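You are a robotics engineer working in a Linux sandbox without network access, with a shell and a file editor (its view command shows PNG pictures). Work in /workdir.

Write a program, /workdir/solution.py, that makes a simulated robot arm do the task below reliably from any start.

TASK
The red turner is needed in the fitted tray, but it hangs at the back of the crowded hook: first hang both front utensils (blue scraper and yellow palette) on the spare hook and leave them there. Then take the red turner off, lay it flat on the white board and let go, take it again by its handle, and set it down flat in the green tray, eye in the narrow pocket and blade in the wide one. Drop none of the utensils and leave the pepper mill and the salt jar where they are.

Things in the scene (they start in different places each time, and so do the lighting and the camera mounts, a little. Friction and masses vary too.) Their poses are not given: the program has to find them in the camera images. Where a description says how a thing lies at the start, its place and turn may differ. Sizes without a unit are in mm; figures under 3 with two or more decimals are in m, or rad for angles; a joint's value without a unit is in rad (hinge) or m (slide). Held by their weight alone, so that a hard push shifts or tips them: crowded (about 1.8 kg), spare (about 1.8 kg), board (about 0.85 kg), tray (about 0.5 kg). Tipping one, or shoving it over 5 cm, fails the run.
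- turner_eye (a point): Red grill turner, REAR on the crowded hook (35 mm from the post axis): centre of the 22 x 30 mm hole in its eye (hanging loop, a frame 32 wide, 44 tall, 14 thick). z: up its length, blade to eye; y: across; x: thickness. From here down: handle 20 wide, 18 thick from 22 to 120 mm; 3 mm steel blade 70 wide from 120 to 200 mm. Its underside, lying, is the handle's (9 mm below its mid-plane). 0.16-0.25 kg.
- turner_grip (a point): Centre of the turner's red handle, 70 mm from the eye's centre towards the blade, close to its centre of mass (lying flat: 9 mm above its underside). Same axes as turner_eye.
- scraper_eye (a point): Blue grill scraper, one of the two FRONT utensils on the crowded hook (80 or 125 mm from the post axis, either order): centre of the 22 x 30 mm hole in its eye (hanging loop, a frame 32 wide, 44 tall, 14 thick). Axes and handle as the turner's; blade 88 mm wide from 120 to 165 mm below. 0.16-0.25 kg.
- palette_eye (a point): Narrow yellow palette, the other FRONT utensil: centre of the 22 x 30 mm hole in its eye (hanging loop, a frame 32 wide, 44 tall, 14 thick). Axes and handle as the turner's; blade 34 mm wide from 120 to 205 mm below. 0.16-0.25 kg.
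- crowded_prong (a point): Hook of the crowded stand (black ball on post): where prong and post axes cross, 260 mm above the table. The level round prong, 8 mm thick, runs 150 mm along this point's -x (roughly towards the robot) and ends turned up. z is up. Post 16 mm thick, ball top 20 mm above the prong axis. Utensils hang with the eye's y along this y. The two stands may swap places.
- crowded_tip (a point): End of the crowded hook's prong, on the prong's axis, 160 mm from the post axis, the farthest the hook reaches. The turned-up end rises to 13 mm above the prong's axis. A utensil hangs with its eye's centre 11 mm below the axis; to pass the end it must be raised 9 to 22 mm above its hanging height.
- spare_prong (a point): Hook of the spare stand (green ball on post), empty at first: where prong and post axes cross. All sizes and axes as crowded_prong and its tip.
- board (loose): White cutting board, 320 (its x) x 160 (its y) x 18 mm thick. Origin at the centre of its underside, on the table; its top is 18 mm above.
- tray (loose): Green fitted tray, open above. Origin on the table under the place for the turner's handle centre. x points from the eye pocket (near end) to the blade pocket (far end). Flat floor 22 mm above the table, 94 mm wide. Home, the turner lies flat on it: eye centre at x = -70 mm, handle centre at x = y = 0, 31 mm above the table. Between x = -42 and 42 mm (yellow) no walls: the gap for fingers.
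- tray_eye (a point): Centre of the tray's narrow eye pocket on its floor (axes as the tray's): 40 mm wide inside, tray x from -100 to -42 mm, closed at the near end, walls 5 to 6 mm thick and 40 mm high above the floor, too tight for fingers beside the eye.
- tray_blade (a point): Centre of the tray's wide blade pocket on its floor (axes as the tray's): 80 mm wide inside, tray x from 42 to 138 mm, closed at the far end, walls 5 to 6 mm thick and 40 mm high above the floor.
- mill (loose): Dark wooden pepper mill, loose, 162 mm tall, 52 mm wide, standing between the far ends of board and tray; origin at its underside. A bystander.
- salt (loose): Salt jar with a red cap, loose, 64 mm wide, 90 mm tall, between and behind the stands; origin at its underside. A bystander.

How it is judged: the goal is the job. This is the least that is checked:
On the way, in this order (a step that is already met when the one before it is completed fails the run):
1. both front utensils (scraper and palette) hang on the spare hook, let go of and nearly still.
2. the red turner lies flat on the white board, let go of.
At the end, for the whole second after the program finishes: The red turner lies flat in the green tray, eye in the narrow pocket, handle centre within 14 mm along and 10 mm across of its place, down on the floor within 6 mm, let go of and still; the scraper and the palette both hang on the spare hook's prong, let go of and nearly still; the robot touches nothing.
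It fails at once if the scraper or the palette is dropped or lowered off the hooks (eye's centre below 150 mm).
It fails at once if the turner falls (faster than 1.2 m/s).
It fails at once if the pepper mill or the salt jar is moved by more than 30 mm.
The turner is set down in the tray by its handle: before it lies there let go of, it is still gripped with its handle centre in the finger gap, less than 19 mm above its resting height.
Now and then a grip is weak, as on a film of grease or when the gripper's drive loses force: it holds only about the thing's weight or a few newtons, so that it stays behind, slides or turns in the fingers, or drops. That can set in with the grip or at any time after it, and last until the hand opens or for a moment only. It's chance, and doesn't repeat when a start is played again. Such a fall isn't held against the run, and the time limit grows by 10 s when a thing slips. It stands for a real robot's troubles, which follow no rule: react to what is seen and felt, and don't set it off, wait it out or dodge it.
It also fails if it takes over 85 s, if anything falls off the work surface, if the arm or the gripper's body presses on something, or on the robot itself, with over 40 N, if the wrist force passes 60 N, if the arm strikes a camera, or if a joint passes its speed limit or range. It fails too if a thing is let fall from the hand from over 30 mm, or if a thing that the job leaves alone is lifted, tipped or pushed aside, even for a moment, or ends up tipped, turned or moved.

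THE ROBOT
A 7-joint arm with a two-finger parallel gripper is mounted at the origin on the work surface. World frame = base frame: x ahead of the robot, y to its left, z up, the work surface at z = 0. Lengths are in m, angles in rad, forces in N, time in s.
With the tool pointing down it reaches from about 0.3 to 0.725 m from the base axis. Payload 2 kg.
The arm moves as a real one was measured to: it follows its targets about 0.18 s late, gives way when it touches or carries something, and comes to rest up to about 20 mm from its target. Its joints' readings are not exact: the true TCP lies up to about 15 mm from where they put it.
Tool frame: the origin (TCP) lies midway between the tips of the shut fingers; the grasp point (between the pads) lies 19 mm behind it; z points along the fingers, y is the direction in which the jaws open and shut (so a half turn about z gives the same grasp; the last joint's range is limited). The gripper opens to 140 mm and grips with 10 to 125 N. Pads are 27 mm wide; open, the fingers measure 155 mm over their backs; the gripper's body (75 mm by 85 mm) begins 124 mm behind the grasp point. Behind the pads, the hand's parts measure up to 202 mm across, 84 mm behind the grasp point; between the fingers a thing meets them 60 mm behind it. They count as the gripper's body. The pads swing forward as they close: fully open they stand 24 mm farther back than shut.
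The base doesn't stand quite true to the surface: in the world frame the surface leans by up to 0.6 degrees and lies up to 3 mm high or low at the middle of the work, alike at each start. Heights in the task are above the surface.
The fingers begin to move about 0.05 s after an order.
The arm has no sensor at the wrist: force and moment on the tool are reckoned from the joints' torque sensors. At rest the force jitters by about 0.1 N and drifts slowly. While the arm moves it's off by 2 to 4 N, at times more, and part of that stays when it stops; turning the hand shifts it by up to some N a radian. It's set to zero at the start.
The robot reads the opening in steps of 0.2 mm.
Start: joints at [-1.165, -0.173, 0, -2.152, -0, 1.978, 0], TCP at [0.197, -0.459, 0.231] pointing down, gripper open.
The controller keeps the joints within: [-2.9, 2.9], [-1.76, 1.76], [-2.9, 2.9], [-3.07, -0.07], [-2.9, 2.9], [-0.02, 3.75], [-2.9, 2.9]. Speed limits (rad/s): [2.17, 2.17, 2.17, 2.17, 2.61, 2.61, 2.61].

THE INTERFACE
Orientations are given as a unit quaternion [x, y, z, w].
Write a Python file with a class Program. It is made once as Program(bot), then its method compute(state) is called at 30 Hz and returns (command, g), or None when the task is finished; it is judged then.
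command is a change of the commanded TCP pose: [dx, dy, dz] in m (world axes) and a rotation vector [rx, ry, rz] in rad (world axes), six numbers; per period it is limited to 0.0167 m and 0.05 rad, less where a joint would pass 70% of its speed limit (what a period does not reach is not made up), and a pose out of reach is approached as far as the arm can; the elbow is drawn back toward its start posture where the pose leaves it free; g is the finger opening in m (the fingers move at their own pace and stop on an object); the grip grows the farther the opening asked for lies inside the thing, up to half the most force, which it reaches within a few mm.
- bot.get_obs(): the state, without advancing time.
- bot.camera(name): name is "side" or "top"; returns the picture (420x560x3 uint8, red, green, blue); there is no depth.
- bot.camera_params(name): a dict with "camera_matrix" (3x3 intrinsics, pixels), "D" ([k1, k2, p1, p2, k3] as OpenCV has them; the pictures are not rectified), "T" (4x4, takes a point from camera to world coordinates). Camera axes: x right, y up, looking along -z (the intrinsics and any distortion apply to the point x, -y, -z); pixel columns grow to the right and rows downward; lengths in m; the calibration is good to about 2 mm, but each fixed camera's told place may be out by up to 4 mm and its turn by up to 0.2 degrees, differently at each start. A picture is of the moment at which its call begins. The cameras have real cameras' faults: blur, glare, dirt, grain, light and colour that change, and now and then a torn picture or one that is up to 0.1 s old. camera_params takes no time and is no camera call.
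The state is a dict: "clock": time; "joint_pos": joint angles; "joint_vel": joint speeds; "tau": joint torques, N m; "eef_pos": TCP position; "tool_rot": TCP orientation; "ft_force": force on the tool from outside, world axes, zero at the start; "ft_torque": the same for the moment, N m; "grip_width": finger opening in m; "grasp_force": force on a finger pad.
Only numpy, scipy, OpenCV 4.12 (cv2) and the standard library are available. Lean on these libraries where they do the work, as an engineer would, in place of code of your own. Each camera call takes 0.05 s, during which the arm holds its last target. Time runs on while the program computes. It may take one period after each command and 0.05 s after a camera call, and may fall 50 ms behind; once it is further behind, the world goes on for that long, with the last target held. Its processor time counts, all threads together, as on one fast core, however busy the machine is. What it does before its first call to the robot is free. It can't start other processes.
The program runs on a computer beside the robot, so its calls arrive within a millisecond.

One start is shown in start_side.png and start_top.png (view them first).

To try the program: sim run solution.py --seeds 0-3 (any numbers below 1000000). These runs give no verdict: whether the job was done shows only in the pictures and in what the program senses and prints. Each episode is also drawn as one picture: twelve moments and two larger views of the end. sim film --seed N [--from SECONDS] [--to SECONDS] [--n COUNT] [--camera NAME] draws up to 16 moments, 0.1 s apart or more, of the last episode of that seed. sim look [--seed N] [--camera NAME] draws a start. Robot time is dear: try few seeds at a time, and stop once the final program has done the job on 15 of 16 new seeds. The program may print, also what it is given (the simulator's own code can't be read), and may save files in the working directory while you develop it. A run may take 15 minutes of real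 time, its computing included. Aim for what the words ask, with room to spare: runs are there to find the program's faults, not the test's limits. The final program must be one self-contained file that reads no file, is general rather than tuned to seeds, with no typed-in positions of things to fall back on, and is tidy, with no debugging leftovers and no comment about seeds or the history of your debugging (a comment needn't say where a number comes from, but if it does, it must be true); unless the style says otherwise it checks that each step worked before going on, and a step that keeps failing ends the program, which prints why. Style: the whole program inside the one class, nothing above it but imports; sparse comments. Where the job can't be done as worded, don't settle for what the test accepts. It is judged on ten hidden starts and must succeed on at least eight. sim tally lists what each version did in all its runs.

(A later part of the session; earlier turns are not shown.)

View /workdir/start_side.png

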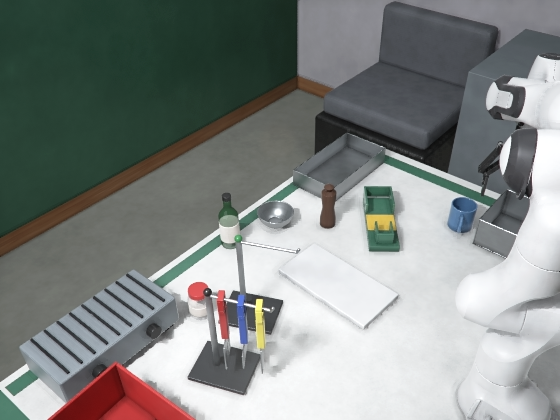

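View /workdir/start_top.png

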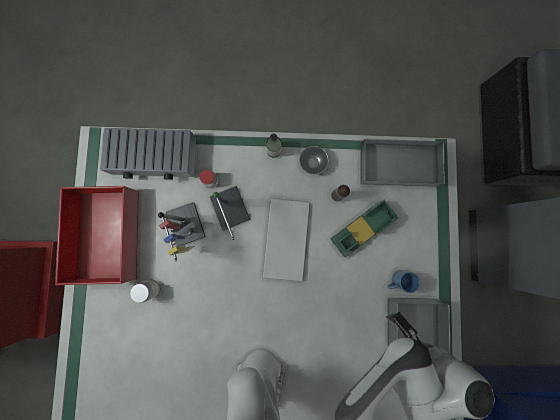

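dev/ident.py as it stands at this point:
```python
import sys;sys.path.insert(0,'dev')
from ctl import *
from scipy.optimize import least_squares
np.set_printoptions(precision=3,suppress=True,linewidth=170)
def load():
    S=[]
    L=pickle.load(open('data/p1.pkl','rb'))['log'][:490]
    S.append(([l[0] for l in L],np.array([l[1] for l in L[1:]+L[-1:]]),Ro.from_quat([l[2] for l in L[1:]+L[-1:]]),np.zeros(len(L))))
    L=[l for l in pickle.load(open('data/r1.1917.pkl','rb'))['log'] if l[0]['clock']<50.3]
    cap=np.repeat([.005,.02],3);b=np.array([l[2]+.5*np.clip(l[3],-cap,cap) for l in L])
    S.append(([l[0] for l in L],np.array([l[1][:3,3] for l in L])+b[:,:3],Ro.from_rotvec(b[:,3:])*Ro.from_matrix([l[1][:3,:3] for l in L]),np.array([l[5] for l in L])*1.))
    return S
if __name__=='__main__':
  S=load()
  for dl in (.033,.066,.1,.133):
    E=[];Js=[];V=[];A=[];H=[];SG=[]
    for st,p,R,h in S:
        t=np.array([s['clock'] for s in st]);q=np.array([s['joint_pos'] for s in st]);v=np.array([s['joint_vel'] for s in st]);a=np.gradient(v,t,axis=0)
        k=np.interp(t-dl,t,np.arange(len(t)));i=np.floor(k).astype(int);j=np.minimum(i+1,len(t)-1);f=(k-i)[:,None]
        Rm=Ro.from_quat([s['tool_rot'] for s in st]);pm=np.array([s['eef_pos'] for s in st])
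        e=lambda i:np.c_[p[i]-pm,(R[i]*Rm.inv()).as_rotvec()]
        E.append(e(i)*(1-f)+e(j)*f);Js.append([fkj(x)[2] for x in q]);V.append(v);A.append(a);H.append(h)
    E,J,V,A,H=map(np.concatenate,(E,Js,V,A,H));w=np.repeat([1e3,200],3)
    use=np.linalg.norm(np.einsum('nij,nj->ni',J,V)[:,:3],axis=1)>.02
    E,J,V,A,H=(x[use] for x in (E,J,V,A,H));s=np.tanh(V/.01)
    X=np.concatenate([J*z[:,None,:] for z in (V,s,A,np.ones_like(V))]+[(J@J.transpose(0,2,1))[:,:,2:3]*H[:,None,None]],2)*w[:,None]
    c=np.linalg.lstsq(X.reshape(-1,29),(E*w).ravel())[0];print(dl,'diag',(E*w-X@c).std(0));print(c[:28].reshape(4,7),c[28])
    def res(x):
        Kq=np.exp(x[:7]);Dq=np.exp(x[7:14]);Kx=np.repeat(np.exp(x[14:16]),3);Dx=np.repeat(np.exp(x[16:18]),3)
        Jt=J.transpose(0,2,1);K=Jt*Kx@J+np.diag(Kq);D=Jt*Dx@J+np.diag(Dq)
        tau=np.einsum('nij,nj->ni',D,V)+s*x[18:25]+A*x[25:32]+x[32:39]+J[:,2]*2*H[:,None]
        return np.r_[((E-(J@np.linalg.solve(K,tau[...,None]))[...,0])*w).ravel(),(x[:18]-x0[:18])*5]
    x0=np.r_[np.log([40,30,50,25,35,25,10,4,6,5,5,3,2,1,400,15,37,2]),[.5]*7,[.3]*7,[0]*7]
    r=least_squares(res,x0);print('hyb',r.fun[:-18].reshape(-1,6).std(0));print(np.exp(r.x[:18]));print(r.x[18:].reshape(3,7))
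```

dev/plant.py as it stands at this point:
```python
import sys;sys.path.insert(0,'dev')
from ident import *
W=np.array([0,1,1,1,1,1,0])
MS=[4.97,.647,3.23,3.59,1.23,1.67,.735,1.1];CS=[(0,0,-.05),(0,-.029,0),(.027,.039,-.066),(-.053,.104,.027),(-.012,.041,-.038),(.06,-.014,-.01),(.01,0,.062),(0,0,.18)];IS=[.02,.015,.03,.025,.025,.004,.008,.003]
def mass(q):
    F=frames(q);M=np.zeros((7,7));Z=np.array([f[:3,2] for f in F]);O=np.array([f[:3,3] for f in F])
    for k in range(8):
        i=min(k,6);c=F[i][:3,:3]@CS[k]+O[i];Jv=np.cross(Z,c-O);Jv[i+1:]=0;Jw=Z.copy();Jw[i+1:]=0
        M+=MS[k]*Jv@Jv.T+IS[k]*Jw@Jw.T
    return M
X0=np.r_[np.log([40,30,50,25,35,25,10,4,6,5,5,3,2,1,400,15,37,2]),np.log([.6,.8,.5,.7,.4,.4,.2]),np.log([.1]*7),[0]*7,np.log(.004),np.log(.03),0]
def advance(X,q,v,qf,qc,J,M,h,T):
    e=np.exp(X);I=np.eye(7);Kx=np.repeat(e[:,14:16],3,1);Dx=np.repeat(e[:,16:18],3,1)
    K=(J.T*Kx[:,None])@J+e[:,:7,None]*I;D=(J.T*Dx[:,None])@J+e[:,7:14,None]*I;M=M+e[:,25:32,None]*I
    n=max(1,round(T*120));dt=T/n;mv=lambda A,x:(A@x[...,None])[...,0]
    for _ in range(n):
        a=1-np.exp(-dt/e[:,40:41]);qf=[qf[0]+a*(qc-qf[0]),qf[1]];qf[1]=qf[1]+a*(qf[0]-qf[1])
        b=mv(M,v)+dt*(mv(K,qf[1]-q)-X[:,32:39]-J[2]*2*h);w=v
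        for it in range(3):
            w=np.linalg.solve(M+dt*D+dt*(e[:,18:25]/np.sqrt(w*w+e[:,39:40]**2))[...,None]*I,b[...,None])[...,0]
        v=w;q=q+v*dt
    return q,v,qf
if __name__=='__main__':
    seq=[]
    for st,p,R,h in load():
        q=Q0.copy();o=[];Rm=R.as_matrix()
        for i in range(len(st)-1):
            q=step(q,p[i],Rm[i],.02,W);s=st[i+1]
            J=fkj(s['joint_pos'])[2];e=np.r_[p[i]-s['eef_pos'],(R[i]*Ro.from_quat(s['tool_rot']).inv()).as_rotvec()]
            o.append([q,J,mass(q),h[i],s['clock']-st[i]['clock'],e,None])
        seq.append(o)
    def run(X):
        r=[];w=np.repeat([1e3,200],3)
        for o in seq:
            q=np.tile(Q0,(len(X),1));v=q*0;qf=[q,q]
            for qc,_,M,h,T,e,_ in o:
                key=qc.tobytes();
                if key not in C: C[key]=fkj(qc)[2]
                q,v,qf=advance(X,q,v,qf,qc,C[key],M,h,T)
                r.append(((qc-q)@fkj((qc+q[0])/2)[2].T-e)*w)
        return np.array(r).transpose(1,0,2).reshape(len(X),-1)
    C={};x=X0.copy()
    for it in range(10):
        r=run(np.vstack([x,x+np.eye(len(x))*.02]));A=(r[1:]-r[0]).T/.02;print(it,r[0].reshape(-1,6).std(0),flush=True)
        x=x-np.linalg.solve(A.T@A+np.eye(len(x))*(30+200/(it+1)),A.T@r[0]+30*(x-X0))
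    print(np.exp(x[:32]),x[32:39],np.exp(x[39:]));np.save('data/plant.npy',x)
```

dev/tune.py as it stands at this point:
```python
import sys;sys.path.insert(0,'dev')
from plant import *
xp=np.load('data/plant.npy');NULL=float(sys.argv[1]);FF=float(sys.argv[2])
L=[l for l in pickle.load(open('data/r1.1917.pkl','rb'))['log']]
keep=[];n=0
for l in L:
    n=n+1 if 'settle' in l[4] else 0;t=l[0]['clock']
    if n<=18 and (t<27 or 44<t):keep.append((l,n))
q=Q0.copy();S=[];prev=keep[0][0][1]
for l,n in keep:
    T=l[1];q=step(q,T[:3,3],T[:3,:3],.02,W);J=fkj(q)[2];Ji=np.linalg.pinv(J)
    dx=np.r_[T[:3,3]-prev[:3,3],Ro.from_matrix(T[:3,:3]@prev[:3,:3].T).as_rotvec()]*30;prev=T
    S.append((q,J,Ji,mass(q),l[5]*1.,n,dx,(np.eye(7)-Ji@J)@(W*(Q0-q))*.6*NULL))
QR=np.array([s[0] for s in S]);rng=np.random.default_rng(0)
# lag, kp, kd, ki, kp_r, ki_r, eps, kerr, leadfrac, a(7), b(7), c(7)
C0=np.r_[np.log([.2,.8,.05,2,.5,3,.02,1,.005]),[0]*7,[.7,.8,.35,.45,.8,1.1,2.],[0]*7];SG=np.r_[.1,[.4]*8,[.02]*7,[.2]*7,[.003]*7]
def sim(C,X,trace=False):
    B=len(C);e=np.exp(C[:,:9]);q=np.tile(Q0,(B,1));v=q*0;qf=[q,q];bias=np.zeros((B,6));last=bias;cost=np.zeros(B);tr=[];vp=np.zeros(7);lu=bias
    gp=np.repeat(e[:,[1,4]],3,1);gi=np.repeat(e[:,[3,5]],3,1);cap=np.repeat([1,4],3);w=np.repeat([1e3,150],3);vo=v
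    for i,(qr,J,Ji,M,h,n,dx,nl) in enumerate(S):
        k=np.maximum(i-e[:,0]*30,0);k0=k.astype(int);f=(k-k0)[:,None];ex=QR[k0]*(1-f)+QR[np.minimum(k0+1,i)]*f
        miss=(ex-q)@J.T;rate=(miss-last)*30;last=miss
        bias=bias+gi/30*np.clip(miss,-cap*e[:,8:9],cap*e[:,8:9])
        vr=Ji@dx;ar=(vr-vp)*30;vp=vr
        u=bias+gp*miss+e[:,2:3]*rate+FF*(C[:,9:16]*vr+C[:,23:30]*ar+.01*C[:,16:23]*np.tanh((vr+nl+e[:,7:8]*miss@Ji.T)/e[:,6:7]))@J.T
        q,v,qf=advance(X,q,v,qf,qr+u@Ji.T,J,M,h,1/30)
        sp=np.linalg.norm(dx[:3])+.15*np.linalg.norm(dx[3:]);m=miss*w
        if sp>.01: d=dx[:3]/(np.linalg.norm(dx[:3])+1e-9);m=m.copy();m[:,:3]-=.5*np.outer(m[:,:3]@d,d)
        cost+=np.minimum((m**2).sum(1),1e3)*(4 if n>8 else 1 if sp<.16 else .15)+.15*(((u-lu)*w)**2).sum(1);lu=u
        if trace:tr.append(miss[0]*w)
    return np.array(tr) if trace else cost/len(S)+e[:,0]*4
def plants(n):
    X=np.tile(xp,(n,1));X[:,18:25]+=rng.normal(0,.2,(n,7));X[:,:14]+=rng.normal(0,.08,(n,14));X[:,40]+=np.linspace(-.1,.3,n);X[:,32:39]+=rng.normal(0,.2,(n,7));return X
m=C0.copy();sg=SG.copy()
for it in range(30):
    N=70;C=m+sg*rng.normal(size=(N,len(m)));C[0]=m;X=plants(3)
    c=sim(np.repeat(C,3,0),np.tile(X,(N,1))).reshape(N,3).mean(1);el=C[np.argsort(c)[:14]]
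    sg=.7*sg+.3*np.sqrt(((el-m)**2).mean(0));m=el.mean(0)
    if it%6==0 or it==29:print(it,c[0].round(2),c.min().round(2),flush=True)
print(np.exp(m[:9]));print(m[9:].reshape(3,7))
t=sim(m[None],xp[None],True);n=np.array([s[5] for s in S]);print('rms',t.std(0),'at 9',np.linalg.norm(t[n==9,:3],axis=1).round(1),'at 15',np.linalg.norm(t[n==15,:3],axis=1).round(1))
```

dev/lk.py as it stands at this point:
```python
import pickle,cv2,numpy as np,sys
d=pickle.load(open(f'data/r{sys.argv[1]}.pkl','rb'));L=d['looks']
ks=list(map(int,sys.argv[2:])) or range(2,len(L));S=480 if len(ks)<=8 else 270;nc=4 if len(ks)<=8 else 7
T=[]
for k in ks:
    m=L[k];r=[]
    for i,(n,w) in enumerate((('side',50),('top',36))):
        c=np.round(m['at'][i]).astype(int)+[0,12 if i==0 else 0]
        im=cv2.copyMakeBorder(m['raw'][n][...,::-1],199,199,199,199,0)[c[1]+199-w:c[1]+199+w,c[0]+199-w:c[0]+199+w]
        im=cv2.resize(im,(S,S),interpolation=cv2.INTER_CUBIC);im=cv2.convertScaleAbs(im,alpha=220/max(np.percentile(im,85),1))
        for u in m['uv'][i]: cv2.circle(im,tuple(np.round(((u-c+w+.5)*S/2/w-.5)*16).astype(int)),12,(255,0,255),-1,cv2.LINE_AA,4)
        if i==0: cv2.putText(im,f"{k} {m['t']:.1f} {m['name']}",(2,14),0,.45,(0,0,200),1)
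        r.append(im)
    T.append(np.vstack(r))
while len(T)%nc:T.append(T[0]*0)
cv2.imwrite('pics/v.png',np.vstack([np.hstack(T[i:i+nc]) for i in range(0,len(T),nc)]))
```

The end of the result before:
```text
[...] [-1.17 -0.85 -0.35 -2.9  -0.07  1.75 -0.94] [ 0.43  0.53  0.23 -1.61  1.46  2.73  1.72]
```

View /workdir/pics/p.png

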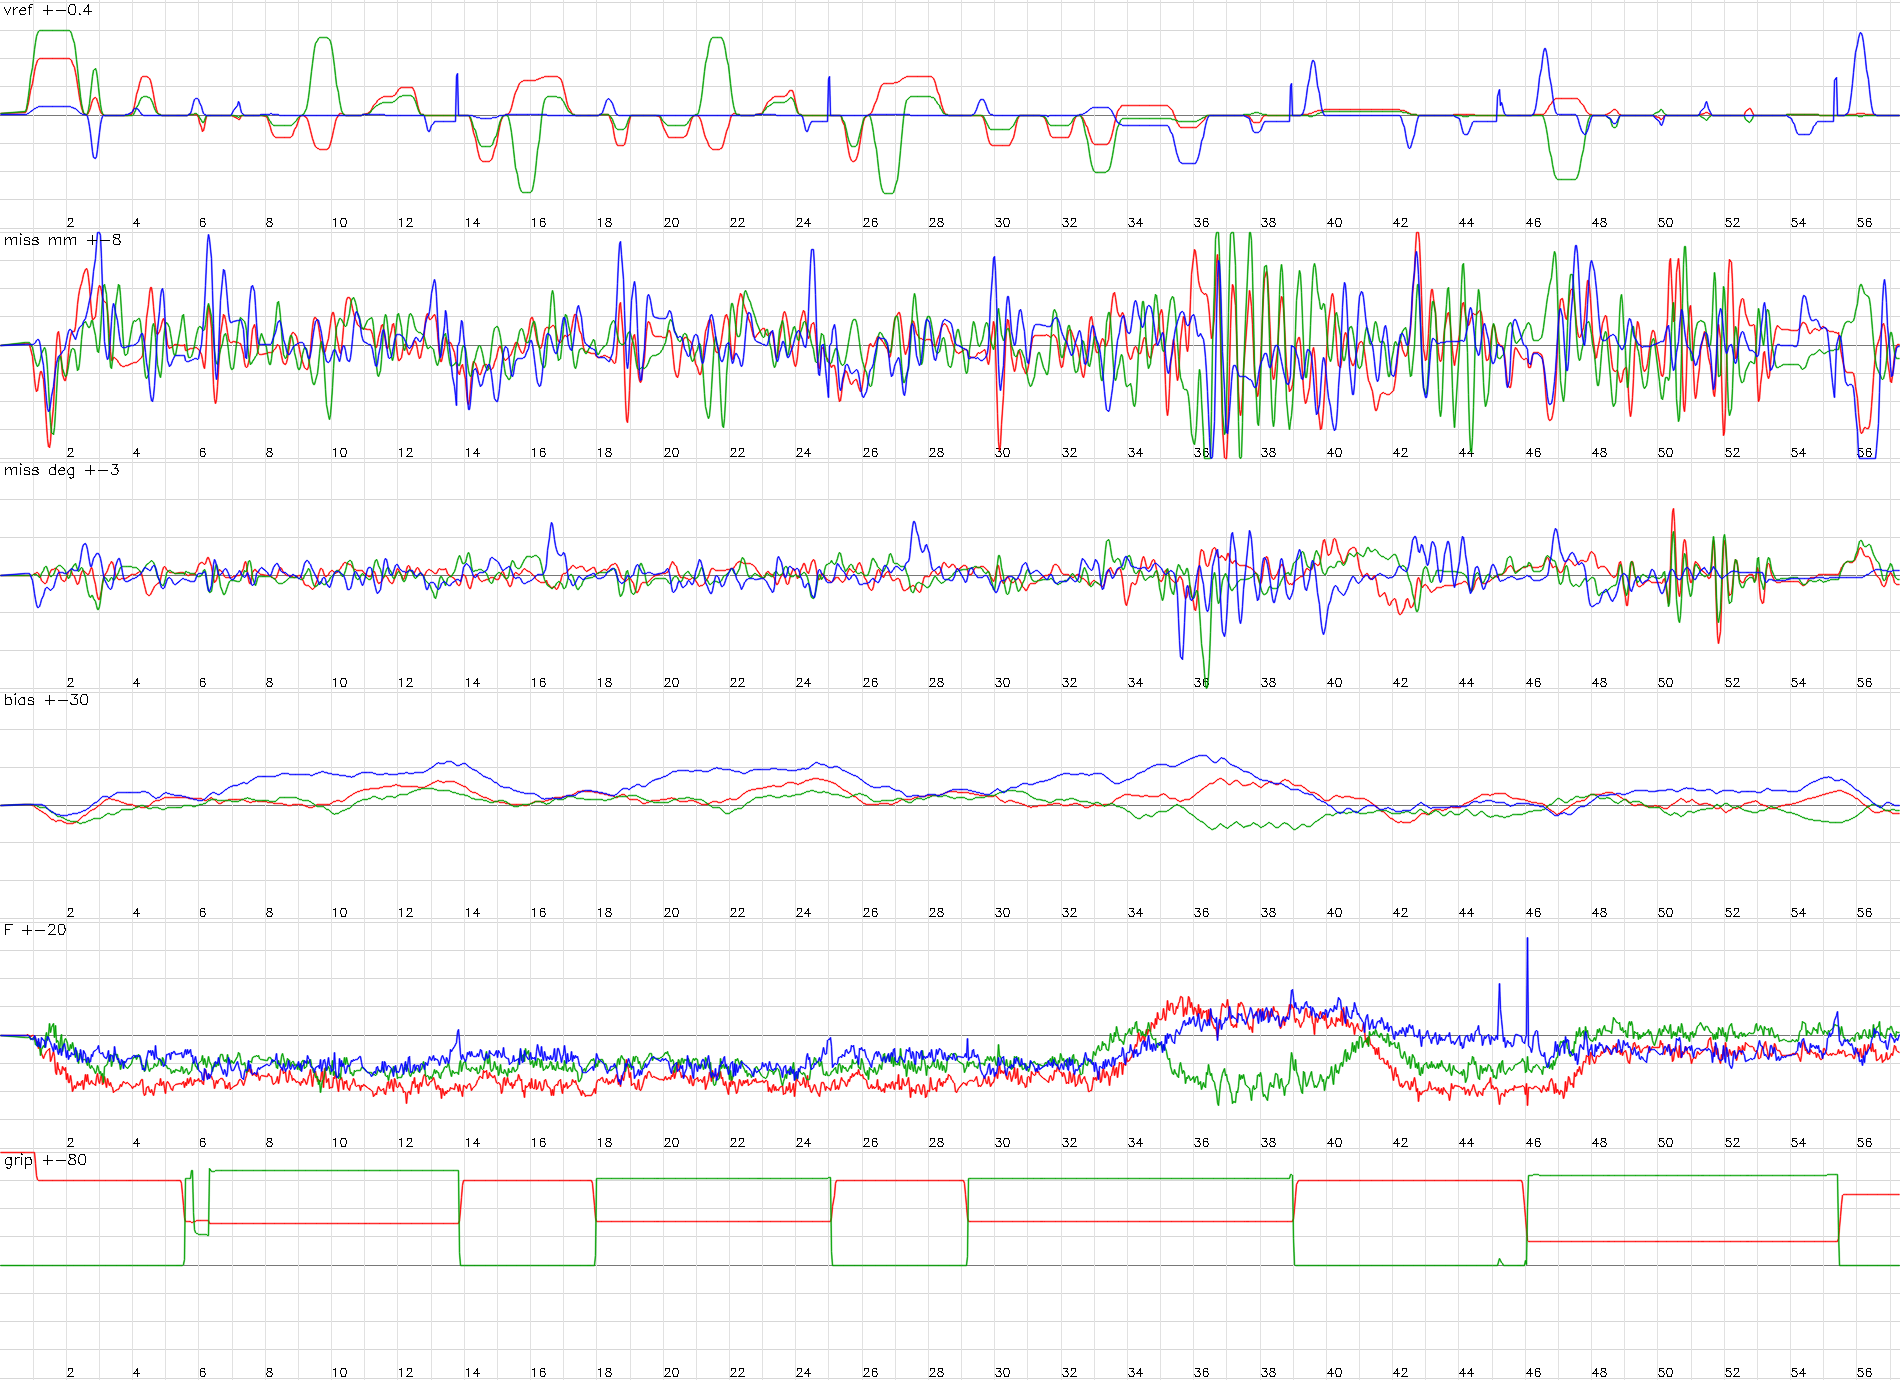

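```bash
cd /workdir; cp data/r1.1917.pkl data/id2.pkl; cp data/r1.2058.pkl data/id3.pkl; python3 - <<'E'
s=open('dev/ident.py').read()
a=s.index("    L=[l for l in pickle.load(open('data/r1");b=s.index("    return S")
s=s[:a]+'''    for f in ('id2','id3'):
        L=pickle.load(open(f'data/{f}.pkl','rb'))['log']
        S.append(([l[0] for l in L],np.array([l[6][:3,3] for l in L]),Ro.from_matrix([l[6][:3,:3] for l in L]),np.array([l[5] for l in L])*1.))
'''+s[b:]
open('dev/ident.py','w').write(s)
s=open('dev/plant.py').read()
s=s.replace("np.log(.03),0]","np.log(.02),np.log(.05),np.log(1.)]")
s=s.replace("a=1-np.exp(-dt/e[:,40:41]);qf=[qf[0]+a*(qc-qf[0]),qf[1]];qf[1]=qf[1]+a*(qf[0]-qf[1])",
"""H=np.concatenate([np.broadcast_to(qc,q.shape)[None],qf[0][:-1]]);k=np.minimum(e[:,41]*120,17.9);k0=k.astype(int);f=(k-k0)[:,None];B=np.arange(len(X))
        qf=[H,qf[1]+(1-np.exp(-dt/e[:,40:41]))*(H[k0,B]*(1-f)+H[k0+1,B]*f-qf[1])]""").replace("qf=[q,q]","qf=[np.tile(q,(20,1,1)),q]").replace("M=M+e[:,25:32,None]*I","M=M*e[:,42,None,None]+e[:,25:32,None]*I")
s=s.replace("return np.array(r).transpose(1,0,2)","r=np.array(r);from scipy.ndimage import gaussian_filter1d as G;r=r-.75*G(r,15,axis=0)\n        return r.transpose(1,0,2)")
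open('dev/plant.py','w').write(s)
s=open('dev/tune.py').read()
s=s.replace("qf=[q,q]","qf=[np.tile(q,(20,1,1)),q]").replace("X[:,40]+=np.linspace(-.1,.3,n)","X[:,41]+=np.linspace(-.1,.3,n)").replace("data/r1.1917.pkl","data/id2.pkl").replace("(t<27 or 44<t)","(t<19 or 30<t) and 'touch' not in l[4]").replace("for l,n in keep:\n    T=l[1];","sh=np.zeros(3)\nfor i,(l,n) in enumerate(keep):\n    T=l[1].copy()\n    if i and l[0]['clock']-keep[i-1][0][0]['clock']>.5: sh+=keep[i-1][0][1][:3,3]-T[:3,3]\n    T[:3,3]+=sh\n    ").replace("(t<19 or 30<t)","(t<17.6 or 28.8<t)").replace("4 if n>8","4 if n>6").replace("n==15","n==12").replace("n==9","n==8")
open('dev/tune.py','w').write(s)
E
export OMP_NUM_THREADS=1; python3 dev/plant.py; (python3 dev/tune.py 0 1 >t1; ) & (python3 dev/tune.py 1 1 >t2) & (python3 dev/tune.py 0 0 >t3) & wait; cat t1 t2 t3; rm t1 t2 t3; python3 dev/lk.py 1.2058 11 12 13 14; cp pics/v.png pics/v1.png; python3 dev/lk.py 1.1917 13 15 17 19; python3 -c "
import cv2,numpy as np;cv2.imwrite('pics/v.png',np.vstack([cv2.imread('pics/v1.png'),cv2.imread('pics/v.png')]))"
```

View /workdir/pics/v.png

View /workdir/pics/film_16_0.png

```text
0 [1.937 2.744 2.004 1.13  1.28  1.321]
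1 [0.997 1.321 1.42  0.684 0.785 0.583]
2 [0.895 1.125 1.409 0.635 0.703 0.455]
3 [0.885 1.067 1.395 0.629 0.694 0.397]
4 [0.879 1.043 1.391 0.634 0.69  0.383]
5 [0.872 1.028 1.389 0.639 0.689 0.378]
6 [0.867 1.019 1.388 0.642 0.687 0.376]
7 [0.864 1.013 1.387 0.644 0.686 0.375]
8 [0.862 1.01  1.386 0.646 0.686 0.374]
9 [0.861 1.008 1.386 0.647 0.685 0.374]
[136.364  32.098 141.071  25.63   72.706  43.442   7.132  11.438   4.526  12.805   4.687   7.248   3.616   0.7   222.143  10.988  23.157   1.333   1.194   0.954   0.717
   0.898   1.597   1.109   0.347   0.969   0.146   0.778   0.181   0.071   0.111   0.024] [-0.73   0.109  0.654  0.545  0.046 -0.622 -0.026] [0.003 0.037 0.062 0.616]
0 24.08 24.08
6 14.31 14.31
12 15.14 15.14
18 15.06 15.06
24 12.82 12.82
29 12.61 12.61
[0.223 0.839 0.084 2.222 0.694 1.725 0.046 2.763 0.007]
[[-0.004  0.044  0.028  0.03   0.011 -0.001  0.016]
 [ 0.24   0.862 -0.028  0.805  0.932  0.78   1.848]
 [ 0.001 -0.001 -0.001 -0.001 -0.007 -0.001 -0.003]]
rms [1.823 1.353 2.045 0.672 0.731 0.779] at 9 [1.6 1.3 3.5 3.3 4.3 1.8 0.9 3.  2.4 2.5 1.  1.9 3.5 1.8 2.2 2.7] at 15 [2.7 1.  4.  0.7 3.3 1.1 3.1 2.3 1.9 2.3 3.4 2.9 2.9]
0 22.8 22.8
6 13.77 13.77
12 14.39 14.39
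18 14.4 14.4
24 12.3 12.3
29 12.5 12.5
[0.224 0.851 0.075 2.119 0.676 1.444 0.026 1.692 0.008]
[[-0.014  0.046  0.026  0.031  0.009 -0.002  0.017]
 [ 0.38   0.779  0.162  0.738  0.813  0.85   1.924]
 [ 0.001 -0.001 -0.001 -0.001 -0.009 -0.001 -0.003]]
rms [1.79  1.325 2.08  0.675 0.751 0.848] at 9 [1.7 1.2 3.7 3.3 4.1 1.6 1.1 2.5 2.2 2.3 0.7 2.  3.7 1.6 2.  2.7] at 15 [2.3 0.9 3.9 1.  3.  0.9 3.3 2.2 1.9 2.5 3.1 2.9 3. ]
0 28.17 19.68
6 17.65 17.65
12 20.11 20.04
18 20.66 20.59
24 19.07 19.01
29 18.87 18.73
[0.254 1.034 0.072 1.8   0.771 1.539 0.056 0.747 0.011]
[[-0.006  0.009  0.003  0.041 -0.019  0.02  -0.005]
 [ 0.468  0.982  0.522  0.575  0.597  0.99   2.171]
 [-0.01  -0.003 -0.005 -0.004  0.001 -0.003 -0.   ]]
rms [2.481 1.852 2.414 0.932 0.962 1.024] at 9 [2.9 1.2 4.9 3.5 5.5 1.2 1.3 4.  3.6 3.1 0.8 4.1 5.4 2.6 0.6 2.2] at 15 [3.6 1.2 3.7 0.8 4.6 1.1 1.7 3.7 1.9 2.2 3.7 3.9 0.8]
```

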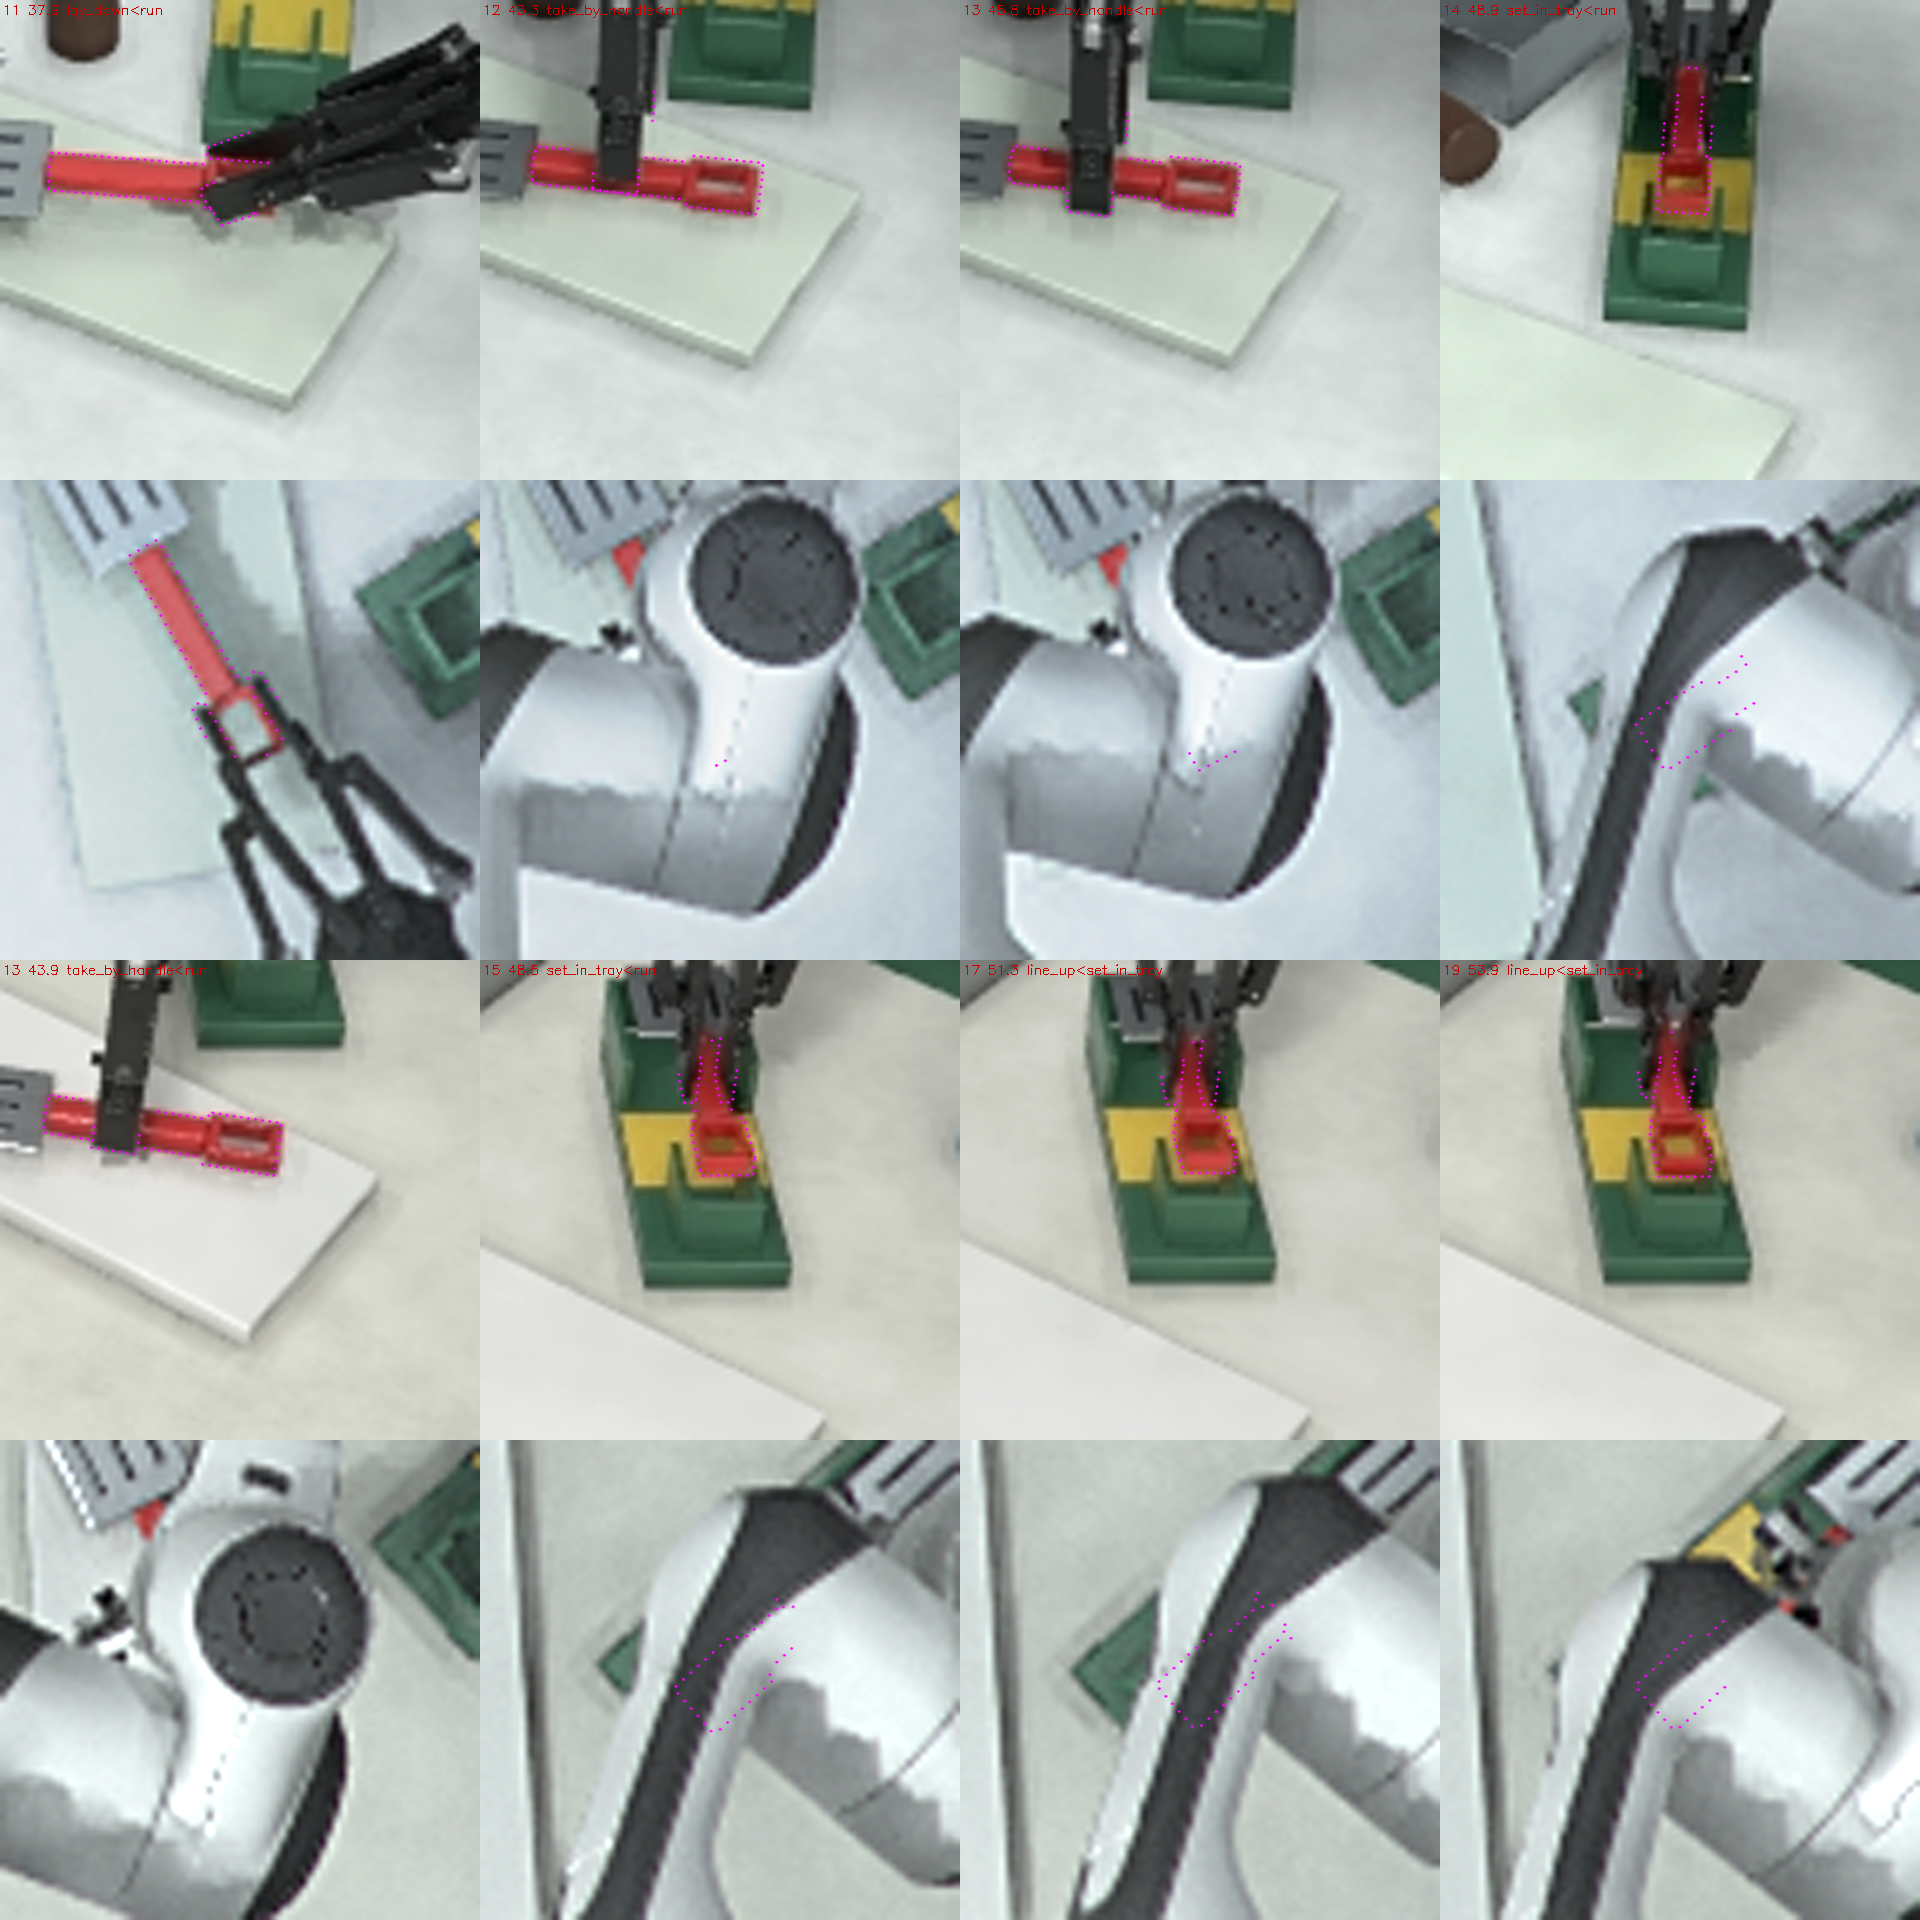

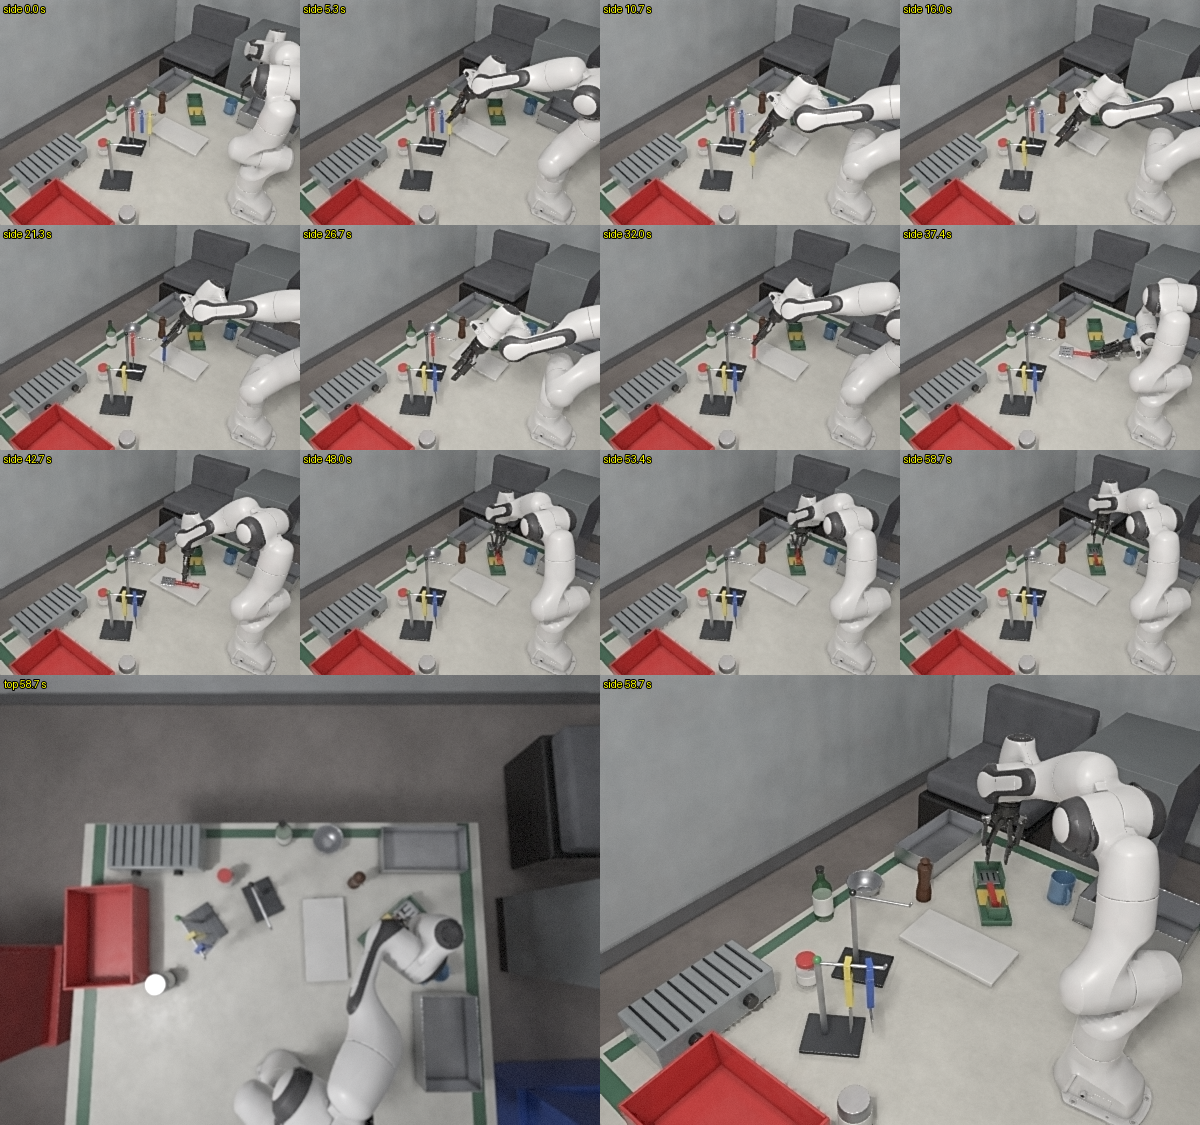

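```bash
cd /workdir; python3 - <<'E'
s=open('dev/tune.py').read()
s=s.replace("+C[:,23:30]*ar+",r"+C[:,23:30]*J[2]*h*4+").replace("[0]*7];SG","[.003]*7];SG").replace("[.2,.8,.05,2,.5,3,.02,1,.005]","[.22,.8,.075,2,.7,1.6,.035,2,.006]").replace("[0]*7,[.7,.8,.35,.45,.8,1.1,2.]","[0,.04,.025,.03,.01,0,.015],[.3,.8,.1,.75,.85,.8,1.8]")
s=s.replace("C[:,23:30]*J[2]*h*4+","").replace("u=bias+","u=h*C[:,23:24]*np.eye(6)[2]+bias+")
open('dev/tune.py','w').write(s)
E
export OMP_NUM_THREADS=1; python3 dev/tune.py 0 1
```

```text
0 11.39 11.39
6 12.2 12.2
12 12.58 12.5
18 13.01 12.86
24 11.08 11.07
29 11.05 10.97
[0.215 0.928 0.072 0.621 0.718 1.148 0.052 4.008 0.008]
[[ 0.009  0.051  0.047  0.036  0.009  0.012  0.016]
 [ 0.065  0.803 -0.25   0.858  1.146  0.61   1.973]
 [ 0.008  0.003  0.001 -0.001  0.002 -0.001  0.004]]
rms [1.969 1.476 1.613 0.729 0.788 0.663] at 9 [1.4 1.8 2.6 3.6 3.8 2.3 1.4 1.5 2.1 2.7 1.1 1.9 3.7 3.  2.4 1.5] at 15 [1.9 1.7 2.2 1.2 3.4 1.4 1.5 1.9 1.6 1.1 3.  2.2 2.1]
```

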